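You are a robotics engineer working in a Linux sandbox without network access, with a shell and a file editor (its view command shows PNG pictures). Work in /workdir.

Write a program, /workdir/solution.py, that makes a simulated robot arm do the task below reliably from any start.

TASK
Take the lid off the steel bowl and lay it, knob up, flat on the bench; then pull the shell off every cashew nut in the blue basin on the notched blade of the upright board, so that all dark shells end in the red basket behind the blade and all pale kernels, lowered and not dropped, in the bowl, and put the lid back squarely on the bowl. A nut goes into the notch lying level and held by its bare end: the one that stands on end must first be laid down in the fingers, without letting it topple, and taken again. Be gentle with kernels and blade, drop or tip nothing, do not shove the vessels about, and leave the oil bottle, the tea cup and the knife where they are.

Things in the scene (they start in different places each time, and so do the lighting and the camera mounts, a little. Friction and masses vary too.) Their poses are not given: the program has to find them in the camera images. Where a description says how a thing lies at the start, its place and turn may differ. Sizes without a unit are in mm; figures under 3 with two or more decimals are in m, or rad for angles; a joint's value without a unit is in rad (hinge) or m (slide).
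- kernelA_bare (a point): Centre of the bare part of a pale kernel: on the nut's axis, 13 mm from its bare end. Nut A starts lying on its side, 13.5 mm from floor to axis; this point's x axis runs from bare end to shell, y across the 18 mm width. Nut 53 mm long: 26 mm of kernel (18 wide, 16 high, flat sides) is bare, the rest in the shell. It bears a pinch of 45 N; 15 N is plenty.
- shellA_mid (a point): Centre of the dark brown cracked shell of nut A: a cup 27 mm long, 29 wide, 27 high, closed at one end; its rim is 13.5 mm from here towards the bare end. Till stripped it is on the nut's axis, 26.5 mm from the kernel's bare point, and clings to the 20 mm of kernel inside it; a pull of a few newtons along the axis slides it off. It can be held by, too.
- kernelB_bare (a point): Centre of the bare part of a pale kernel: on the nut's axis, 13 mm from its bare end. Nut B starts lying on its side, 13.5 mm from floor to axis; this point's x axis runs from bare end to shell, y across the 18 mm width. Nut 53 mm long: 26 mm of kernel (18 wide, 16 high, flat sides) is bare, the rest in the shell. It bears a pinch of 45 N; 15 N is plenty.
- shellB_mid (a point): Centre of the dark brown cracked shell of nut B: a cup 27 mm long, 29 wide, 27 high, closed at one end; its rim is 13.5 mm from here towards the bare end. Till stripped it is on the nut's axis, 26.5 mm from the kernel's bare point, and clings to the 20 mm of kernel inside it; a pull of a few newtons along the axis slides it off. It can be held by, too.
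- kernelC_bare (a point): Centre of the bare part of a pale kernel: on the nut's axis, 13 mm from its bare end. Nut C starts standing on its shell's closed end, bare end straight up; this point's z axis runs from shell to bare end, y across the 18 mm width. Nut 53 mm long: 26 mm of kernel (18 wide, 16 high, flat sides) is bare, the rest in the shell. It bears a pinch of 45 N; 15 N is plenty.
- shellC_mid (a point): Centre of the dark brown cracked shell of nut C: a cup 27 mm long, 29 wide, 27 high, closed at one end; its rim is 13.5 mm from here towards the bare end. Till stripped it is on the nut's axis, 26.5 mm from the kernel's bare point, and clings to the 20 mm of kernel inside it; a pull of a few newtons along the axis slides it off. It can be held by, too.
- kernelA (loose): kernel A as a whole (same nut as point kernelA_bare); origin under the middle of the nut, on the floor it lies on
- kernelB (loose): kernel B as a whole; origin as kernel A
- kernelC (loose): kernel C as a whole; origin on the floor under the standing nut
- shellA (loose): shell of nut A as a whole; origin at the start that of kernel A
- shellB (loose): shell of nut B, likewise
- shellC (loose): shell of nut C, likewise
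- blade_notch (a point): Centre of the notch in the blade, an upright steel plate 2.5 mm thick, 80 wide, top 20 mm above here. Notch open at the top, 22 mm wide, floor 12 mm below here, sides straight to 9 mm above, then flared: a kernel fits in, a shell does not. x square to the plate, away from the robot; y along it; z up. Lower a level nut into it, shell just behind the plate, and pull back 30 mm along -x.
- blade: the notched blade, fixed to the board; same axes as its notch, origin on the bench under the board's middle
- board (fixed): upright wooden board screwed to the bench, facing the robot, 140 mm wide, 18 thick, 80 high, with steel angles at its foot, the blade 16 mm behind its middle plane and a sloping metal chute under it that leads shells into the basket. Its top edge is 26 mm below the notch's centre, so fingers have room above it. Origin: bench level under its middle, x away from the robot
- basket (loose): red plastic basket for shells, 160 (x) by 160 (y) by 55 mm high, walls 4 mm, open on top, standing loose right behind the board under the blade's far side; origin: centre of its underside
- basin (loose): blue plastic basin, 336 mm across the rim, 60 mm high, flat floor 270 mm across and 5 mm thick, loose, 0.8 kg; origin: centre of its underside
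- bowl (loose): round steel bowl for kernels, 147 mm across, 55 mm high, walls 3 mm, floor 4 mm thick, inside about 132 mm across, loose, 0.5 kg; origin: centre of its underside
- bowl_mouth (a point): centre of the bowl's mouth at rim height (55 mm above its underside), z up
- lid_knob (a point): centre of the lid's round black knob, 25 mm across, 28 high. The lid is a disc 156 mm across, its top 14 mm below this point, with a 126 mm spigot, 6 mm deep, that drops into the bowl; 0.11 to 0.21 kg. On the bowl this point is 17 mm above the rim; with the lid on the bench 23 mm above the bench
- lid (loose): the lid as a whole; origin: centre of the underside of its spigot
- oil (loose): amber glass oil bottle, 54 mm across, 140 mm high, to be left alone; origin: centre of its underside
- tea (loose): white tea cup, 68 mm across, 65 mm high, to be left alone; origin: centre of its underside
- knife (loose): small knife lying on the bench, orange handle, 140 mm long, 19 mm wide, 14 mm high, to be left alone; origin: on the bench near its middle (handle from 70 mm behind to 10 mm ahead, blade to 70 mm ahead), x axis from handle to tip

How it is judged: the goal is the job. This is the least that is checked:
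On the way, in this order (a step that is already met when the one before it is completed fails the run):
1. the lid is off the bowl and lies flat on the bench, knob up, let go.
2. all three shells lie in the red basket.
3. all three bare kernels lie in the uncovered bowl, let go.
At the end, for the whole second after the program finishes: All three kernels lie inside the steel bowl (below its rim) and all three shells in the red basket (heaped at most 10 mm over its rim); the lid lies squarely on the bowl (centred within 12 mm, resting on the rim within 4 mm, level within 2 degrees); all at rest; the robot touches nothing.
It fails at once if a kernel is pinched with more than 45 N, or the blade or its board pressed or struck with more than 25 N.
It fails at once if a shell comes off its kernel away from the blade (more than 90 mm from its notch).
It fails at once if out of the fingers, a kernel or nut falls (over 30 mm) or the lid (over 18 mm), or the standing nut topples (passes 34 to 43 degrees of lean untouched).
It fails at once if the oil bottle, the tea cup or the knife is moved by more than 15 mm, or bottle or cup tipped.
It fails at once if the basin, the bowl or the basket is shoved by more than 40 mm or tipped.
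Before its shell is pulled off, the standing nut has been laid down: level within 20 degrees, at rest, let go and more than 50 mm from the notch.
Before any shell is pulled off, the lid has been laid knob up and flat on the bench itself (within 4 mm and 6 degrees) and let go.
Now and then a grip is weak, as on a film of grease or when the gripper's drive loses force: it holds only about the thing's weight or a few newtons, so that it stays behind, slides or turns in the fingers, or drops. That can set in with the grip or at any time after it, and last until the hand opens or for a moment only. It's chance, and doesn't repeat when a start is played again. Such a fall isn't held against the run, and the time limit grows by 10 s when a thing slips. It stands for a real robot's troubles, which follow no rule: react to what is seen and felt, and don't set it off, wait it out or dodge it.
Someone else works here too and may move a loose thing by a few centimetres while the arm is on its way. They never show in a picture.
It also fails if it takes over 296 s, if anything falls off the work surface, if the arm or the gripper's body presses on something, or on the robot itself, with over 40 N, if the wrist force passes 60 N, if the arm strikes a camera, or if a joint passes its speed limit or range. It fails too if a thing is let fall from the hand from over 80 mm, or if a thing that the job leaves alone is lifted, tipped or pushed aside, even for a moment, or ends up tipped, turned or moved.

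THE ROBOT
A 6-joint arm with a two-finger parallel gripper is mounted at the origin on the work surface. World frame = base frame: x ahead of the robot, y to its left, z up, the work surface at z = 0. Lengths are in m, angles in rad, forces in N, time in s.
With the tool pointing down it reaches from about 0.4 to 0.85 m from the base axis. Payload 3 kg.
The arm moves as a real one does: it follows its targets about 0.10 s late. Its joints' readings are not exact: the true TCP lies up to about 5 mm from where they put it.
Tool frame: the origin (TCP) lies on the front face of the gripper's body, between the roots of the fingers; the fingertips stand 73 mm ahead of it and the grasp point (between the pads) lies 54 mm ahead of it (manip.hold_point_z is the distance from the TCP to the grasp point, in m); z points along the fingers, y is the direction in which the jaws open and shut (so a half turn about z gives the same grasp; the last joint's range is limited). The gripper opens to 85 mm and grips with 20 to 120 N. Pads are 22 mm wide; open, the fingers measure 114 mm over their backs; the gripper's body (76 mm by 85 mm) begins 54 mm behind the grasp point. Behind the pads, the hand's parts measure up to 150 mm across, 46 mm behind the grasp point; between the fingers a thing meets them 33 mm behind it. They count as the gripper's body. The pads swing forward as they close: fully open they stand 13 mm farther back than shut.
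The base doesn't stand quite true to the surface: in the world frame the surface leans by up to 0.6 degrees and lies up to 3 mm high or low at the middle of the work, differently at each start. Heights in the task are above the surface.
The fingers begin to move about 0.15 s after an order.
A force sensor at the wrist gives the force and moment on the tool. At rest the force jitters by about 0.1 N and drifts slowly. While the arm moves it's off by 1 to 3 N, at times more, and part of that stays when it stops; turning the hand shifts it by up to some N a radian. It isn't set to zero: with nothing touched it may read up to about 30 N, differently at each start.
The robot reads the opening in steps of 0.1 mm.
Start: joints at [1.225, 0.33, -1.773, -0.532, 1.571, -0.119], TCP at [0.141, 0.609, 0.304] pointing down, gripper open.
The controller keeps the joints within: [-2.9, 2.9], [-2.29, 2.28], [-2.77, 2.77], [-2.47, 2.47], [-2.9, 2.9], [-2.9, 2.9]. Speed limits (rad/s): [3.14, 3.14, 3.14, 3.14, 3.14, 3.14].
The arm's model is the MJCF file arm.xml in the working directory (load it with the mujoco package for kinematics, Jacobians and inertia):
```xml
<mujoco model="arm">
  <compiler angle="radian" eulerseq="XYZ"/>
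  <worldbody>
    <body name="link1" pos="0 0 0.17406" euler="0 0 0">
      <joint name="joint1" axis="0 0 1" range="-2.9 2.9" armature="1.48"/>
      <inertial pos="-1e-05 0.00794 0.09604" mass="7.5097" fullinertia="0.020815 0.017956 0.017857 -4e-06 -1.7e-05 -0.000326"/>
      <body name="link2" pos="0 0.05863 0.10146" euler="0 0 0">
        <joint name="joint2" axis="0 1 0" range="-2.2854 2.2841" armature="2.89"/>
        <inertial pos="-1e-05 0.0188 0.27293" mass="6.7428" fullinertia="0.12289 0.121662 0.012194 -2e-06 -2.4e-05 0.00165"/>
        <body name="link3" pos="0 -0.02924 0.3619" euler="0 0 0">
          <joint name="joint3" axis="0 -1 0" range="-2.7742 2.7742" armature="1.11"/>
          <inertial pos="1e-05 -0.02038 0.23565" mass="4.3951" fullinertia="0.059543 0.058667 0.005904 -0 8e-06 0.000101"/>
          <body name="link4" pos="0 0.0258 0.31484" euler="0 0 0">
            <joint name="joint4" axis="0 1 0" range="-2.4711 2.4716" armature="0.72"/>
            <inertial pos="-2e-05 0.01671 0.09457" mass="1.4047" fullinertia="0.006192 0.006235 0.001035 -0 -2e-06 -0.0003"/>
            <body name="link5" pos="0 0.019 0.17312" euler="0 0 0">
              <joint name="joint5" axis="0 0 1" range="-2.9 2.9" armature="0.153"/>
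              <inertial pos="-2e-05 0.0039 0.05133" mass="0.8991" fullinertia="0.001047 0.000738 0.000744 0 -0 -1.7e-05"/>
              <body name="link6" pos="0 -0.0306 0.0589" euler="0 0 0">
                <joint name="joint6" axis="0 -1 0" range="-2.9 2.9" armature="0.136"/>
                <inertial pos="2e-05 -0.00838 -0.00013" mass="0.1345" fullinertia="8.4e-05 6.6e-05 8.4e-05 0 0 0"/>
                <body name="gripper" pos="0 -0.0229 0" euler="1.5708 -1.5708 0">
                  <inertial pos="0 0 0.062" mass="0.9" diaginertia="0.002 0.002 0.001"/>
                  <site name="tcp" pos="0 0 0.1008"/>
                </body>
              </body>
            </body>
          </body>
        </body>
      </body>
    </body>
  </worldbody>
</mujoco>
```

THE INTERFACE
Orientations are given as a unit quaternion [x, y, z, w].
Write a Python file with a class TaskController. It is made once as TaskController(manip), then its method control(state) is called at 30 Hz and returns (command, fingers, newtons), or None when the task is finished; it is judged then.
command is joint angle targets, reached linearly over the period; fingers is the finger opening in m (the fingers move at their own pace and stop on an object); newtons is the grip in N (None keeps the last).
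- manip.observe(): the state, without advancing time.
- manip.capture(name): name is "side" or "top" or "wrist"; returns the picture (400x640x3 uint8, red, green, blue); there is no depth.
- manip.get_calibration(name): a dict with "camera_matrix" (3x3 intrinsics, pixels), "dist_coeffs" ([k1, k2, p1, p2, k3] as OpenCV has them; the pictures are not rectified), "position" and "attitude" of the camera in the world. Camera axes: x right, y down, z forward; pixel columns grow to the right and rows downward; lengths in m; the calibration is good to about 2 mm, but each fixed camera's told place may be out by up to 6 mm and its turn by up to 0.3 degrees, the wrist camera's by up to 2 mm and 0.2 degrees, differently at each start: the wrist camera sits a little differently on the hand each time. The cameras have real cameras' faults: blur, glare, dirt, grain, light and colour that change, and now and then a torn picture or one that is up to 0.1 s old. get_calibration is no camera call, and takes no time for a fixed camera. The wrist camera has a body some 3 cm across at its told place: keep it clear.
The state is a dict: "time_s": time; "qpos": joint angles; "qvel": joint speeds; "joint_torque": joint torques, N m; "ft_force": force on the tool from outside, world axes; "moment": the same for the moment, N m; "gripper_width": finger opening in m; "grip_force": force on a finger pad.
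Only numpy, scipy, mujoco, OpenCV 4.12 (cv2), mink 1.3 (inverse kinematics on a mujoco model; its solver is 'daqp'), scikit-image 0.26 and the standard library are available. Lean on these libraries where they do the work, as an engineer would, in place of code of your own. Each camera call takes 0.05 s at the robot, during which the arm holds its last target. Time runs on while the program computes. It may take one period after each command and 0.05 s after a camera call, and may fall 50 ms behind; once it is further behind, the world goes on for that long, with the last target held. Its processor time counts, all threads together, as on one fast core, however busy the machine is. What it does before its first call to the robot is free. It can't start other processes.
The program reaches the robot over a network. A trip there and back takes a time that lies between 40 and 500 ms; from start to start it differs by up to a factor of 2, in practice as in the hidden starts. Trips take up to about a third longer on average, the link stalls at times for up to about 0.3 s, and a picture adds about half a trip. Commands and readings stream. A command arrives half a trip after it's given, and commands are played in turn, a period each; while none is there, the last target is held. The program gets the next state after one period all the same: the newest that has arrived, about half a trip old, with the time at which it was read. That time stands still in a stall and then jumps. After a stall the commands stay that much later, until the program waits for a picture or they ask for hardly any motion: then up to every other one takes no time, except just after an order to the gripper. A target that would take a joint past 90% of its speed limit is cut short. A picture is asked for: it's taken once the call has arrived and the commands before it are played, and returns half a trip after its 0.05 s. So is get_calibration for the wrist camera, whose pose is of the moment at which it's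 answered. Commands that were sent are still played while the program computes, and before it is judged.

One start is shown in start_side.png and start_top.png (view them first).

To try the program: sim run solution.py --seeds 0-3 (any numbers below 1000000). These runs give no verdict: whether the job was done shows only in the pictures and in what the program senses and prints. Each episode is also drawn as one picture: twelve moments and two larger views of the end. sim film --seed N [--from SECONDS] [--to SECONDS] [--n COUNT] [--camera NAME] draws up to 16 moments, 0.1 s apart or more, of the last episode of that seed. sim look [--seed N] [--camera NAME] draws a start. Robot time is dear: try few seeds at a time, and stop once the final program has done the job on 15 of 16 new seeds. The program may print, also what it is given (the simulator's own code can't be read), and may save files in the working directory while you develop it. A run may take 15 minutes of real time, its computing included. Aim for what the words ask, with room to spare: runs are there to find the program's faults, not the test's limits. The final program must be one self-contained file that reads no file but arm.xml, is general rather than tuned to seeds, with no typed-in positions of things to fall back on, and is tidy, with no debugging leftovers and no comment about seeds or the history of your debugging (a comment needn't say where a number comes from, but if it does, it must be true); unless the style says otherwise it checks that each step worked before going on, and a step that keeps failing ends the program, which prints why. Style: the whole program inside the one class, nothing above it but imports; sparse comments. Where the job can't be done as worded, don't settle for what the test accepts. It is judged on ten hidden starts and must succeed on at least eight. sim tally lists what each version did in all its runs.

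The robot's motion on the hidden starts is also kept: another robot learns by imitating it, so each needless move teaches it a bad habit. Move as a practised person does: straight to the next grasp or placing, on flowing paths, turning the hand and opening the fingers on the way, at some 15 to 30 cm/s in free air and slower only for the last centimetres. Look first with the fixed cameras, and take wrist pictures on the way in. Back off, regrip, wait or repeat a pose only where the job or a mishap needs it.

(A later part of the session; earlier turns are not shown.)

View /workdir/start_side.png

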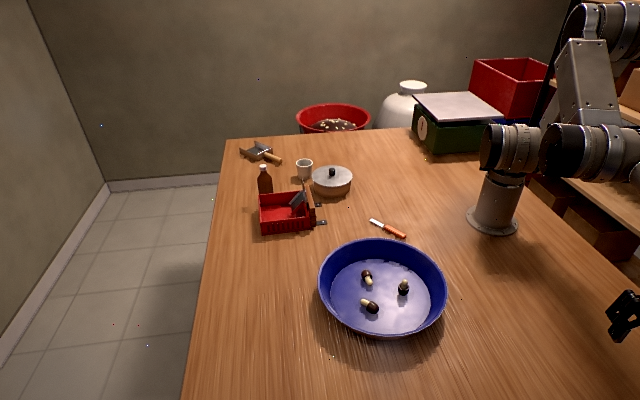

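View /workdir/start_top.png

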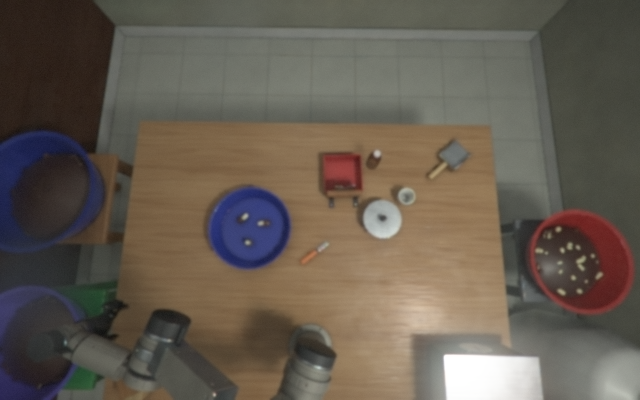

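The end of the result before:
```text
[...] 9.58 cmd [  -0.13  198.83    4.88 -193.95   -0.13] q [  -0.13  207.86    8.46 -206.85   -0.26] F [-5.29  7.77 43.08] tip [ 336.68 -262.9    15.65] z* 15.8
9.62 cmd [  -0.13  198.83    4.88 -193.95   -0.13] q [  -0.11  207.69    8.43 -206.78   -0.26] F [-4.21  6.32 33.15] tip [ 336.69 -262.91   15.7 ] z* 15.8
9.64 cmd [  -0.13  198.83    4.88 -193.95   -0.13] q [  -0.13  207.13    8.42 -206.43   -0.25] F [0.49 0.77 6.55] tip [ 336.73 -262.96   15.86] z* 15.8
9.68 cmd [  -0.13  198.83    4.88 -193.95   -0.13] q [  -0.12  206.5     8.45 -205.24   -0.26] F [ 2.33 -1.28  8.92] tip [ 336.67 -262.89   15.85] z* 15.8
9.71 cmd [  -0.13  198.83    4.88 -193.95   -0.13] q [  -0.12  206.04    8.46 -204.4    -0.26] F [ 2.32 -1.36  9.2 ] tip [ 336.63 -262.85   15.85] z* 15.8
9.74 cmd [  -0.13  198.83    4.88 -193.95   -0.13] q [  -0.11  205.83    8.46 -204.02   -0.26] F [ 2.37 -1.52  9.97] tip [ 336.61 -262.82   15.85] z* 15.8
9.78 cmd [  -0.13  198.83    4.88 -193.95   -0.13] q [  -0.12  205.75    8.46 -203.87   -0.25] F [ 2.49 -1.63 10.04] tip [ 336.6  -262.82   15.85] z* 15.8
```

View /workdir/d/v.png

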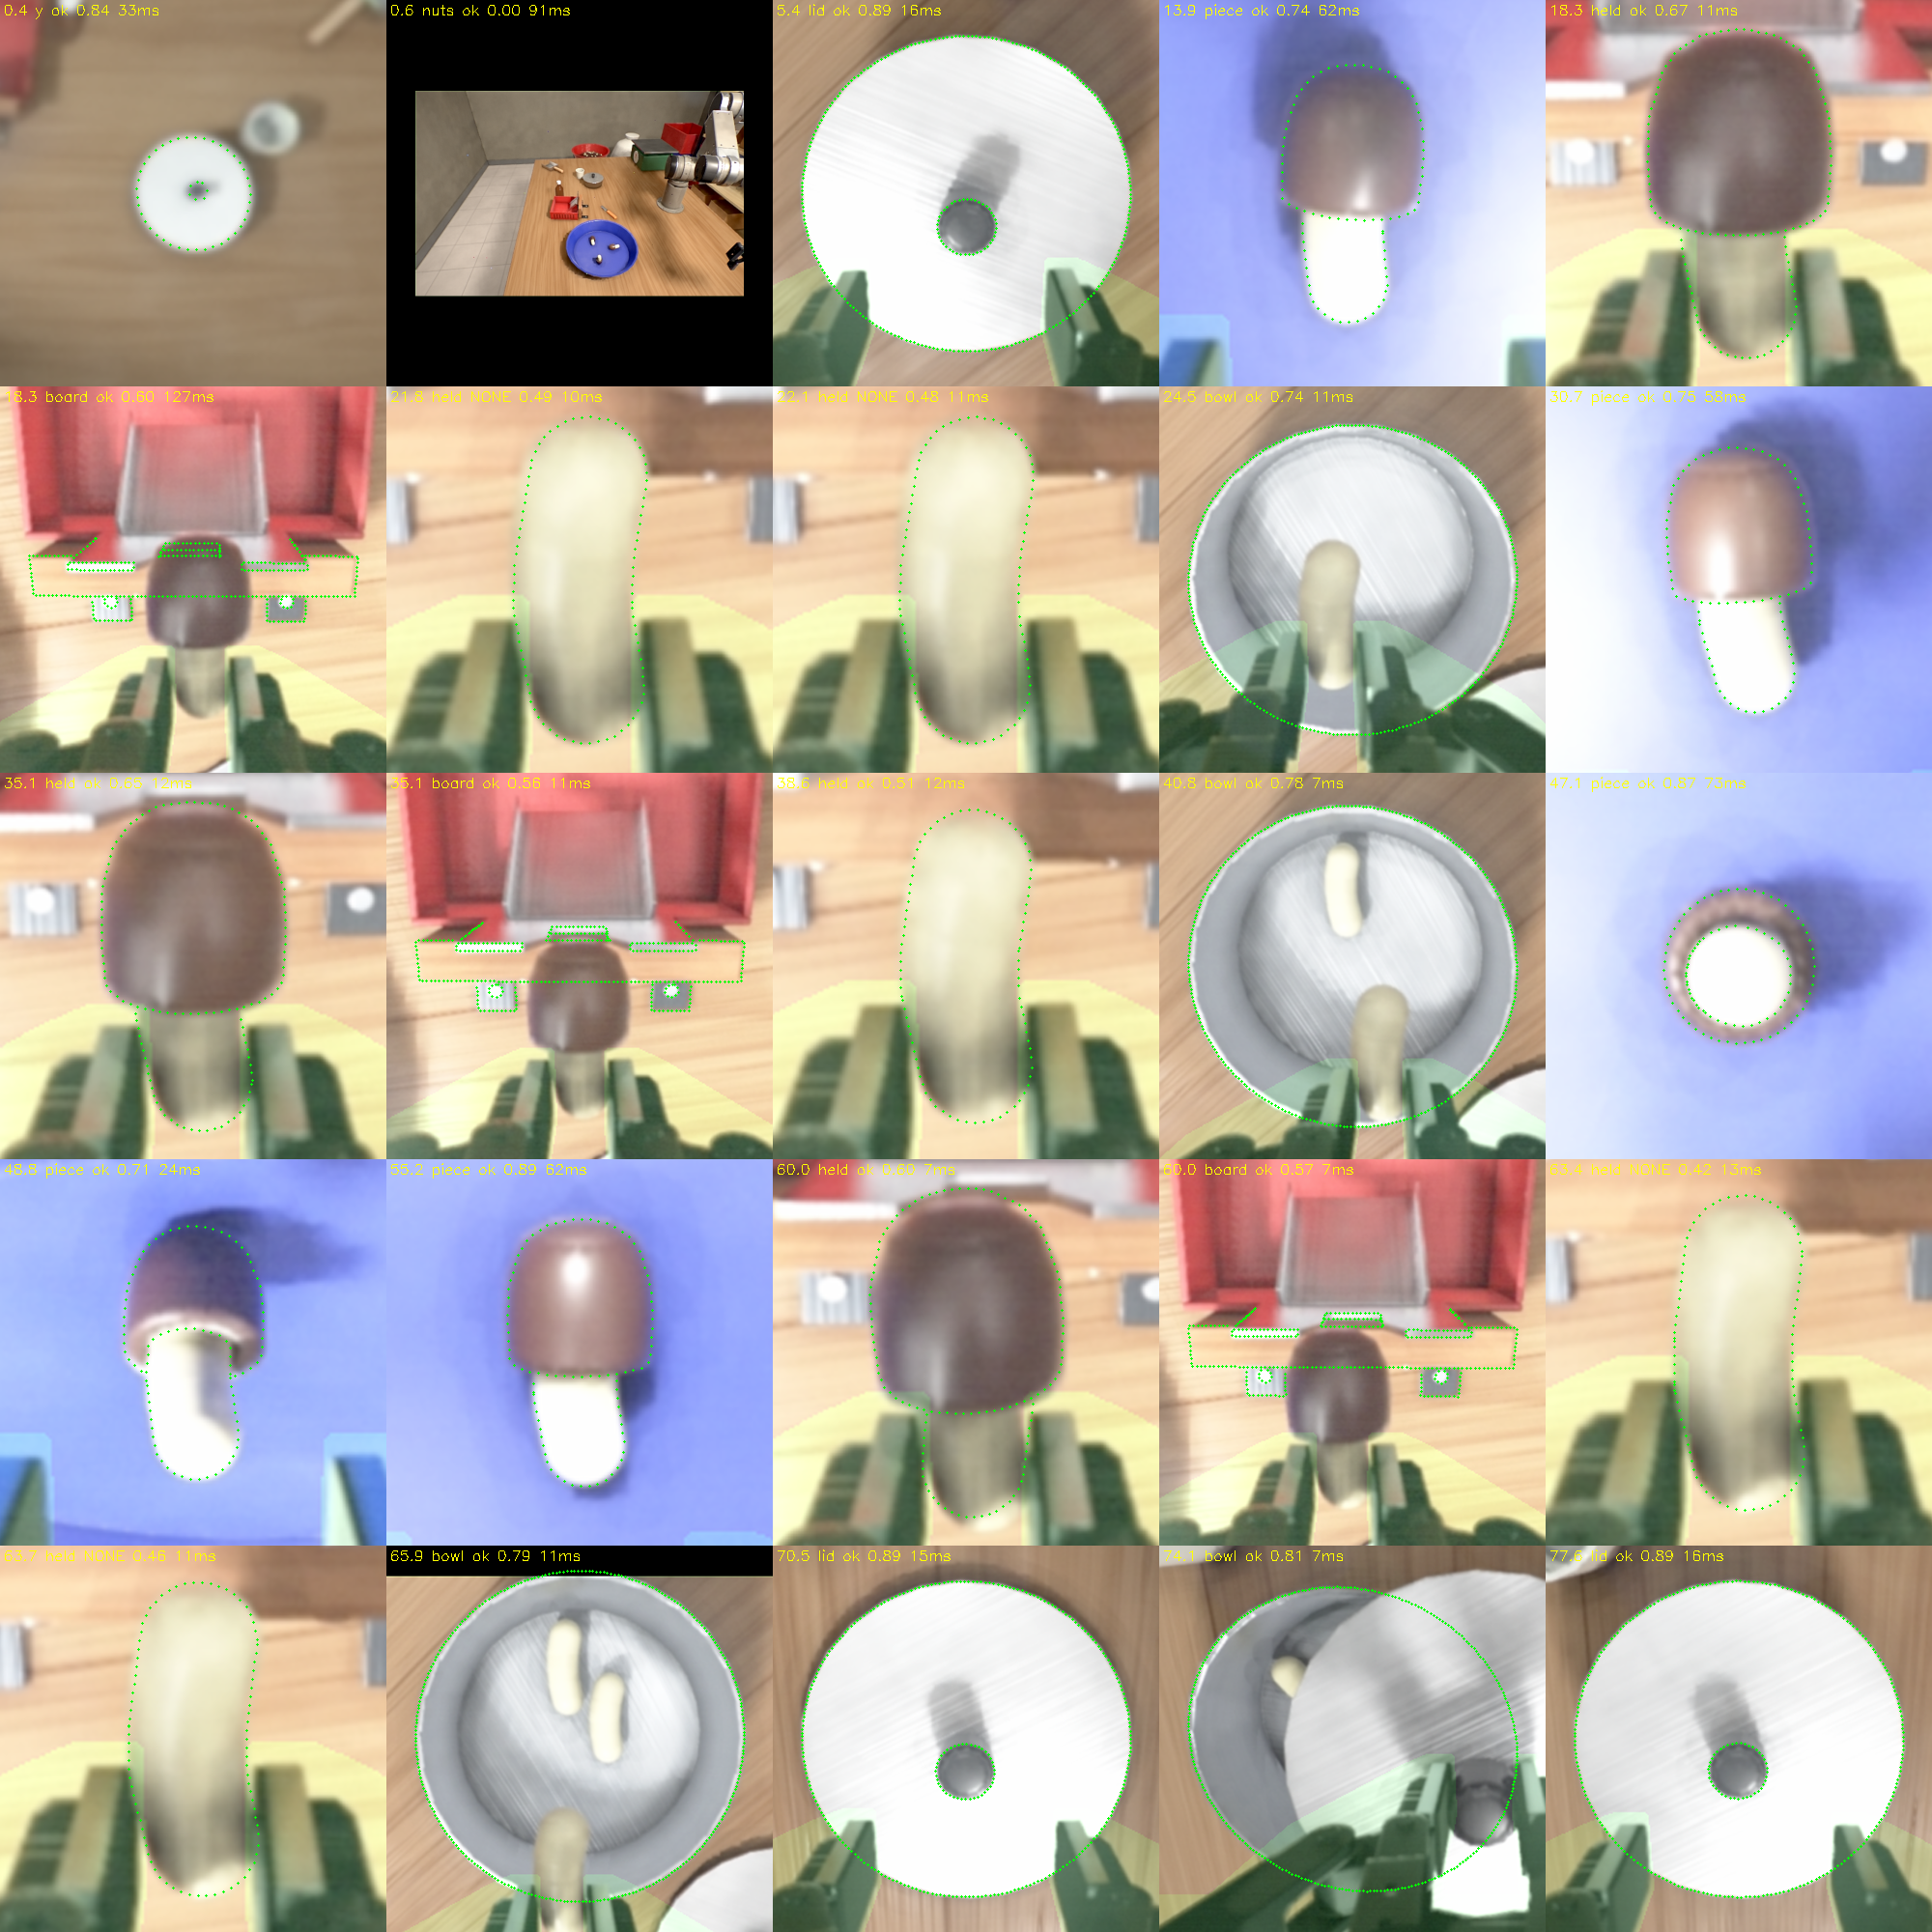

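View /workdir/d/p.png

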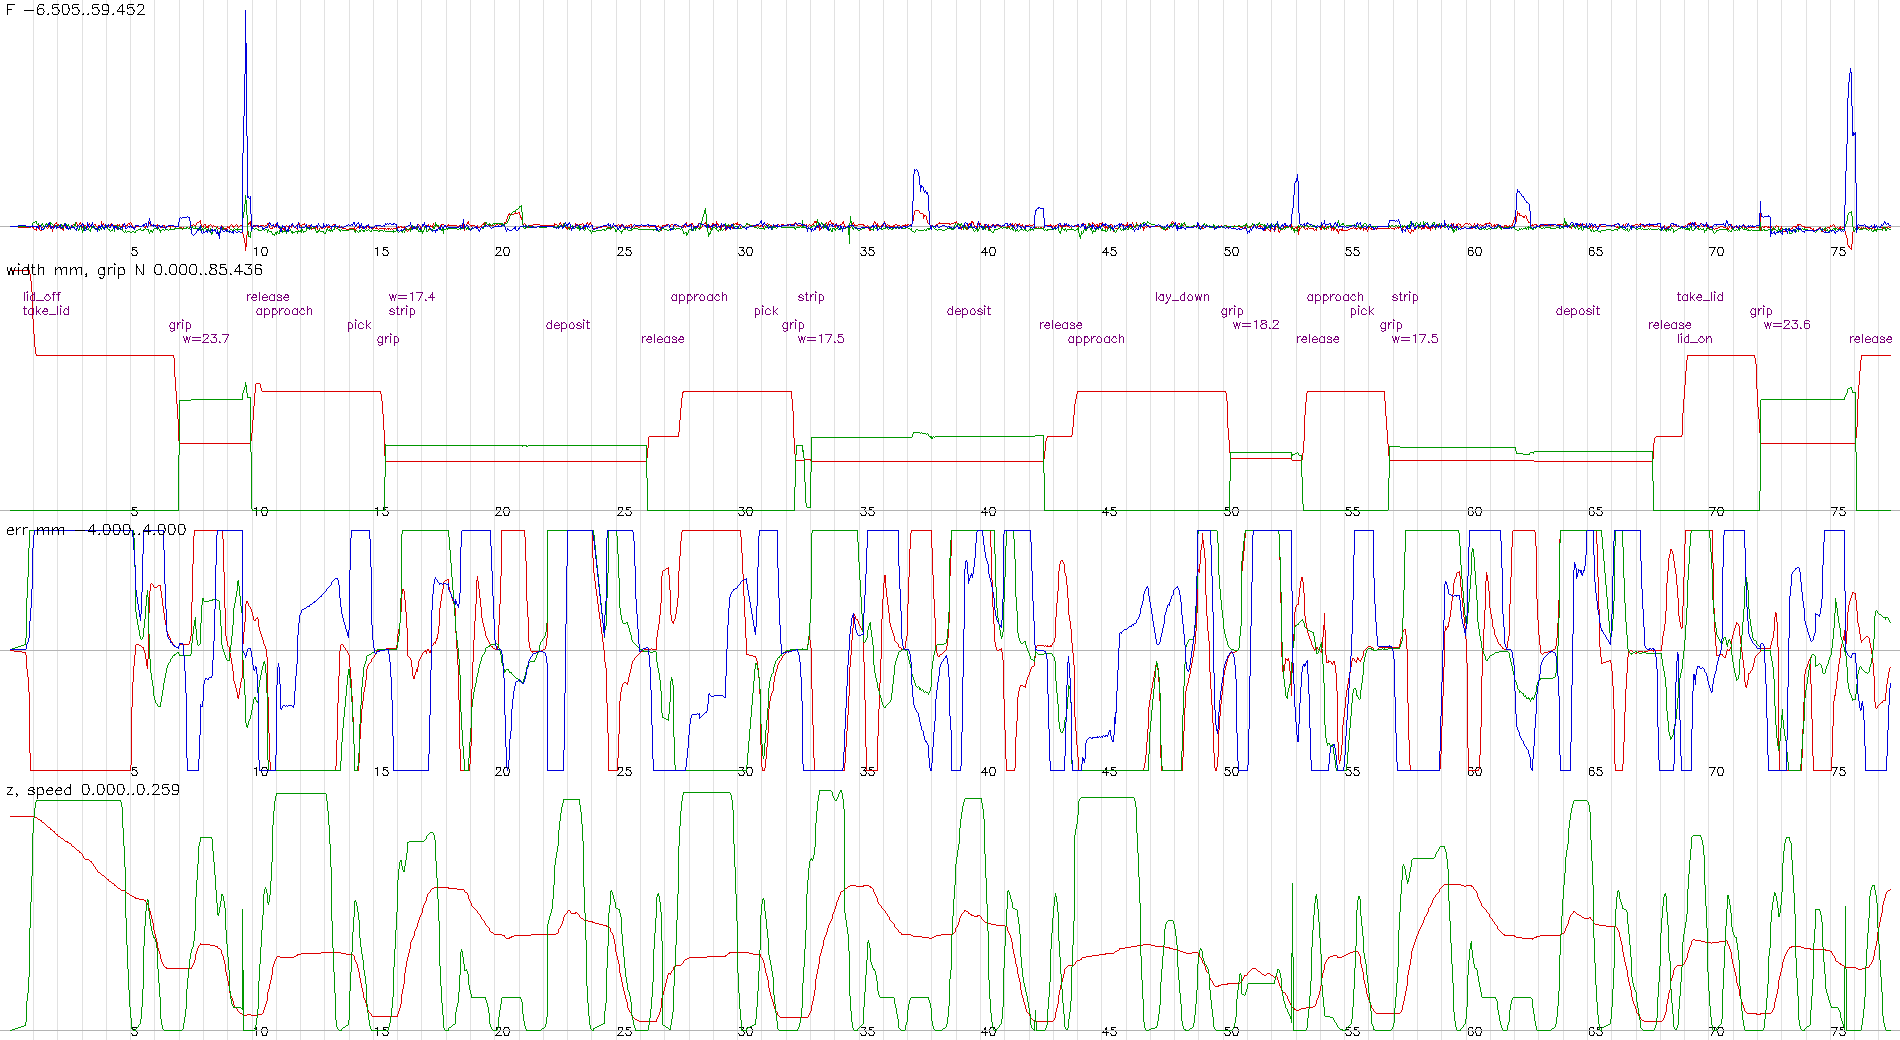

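```bash
cd /workdir; cat > dev/t3.py <<'E'
from show import *
from scipy.optimize import least_squares
from scipy.signal import lfilter
for k in sys.argv[1:]:
  L,c=load(k); A=np.array(L['log']); t=A[:,0]
  # per-joint residual lag against speed, with the common delay taken from the fastest joint
  rows=[]
  for t0 in np.arange(1,t[-1]-1,.2):
    m=(t>=t0)&(t<t0+.2); w=(t>t0-.6)&(t<t0+.3)
    if m.sum()<5 or np.diff(t[w]).max()>.06 or np.ptp(A[w,13:16],axis=0).max()>4: continue
    v=np.array([np.polyfit(np.arange(w.sum())/30,A[w,7+j],1)[0] for j in range(6)]); 
    ve=(A[w][-1,7:13]-A[w][-4,7:13])*10; vs=(A[w][3,7:13]-A[w][0,7:13])*10
    if np.abs(ve-vs).max()>.02 or np.abs(v).max()>.2: continue
    print('%.1f'%t0,'v',v*1000,'e(.19)',(A[m,1:7]-A[m,7:13]).mean(0)*1000+v*190)
E
python dev/t3.py 0.69155 | head -40
cat > dev/t4.py <<'E'
from show import *
L,c=load(sys.argv[1]); A=np.array(L['log']); t=A[:,0]
t0,t1=float(sys.argv[2]),float(sys.argv[3]); m=(t>t0)&(t<t1); out=[]
for j in (0,1,2,3,5):
    im=np.full((240,1800,3),255,'u1'); X=(t[m]-t0)/(t1-t0)*1800
    v=np.gradient(A[:,7+j])*30; r=np.interp(np.arange(len(t))-float(sys.argv[4])*30,np.arange(len(t)),A[:,7+j])
    for y in(-4,-2,0,2,4): cv2.line(im,(0,120-y*15),(1800,120-y*15),(200,200,200))
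    cv2.polylines(im,[np.c_[X,120-np.clip((A[m,1+j]-r[m])*15000,-119,119)].astype('i4')],False,(0,0,255))
    cv2.polylines(im,[np.c_[X,120-np.clip(np.roll(v,5)[m]*1500,-119,119)].astype('i4')],False,(0,150,0)); out.append(im)
cv2.imwrite('d/p.png',np.vstack(out))
E
python dev/t4.py 0.69155 31.5 44.5 0.18
```

View /workdir/d/p.png

```text
33.6 v [ 0.    0.41  0.05 -0.35 -0.    0.  ] e(.19) [ 0.01  0.11  0.08 -0.18  0.   -0.1 ]
```

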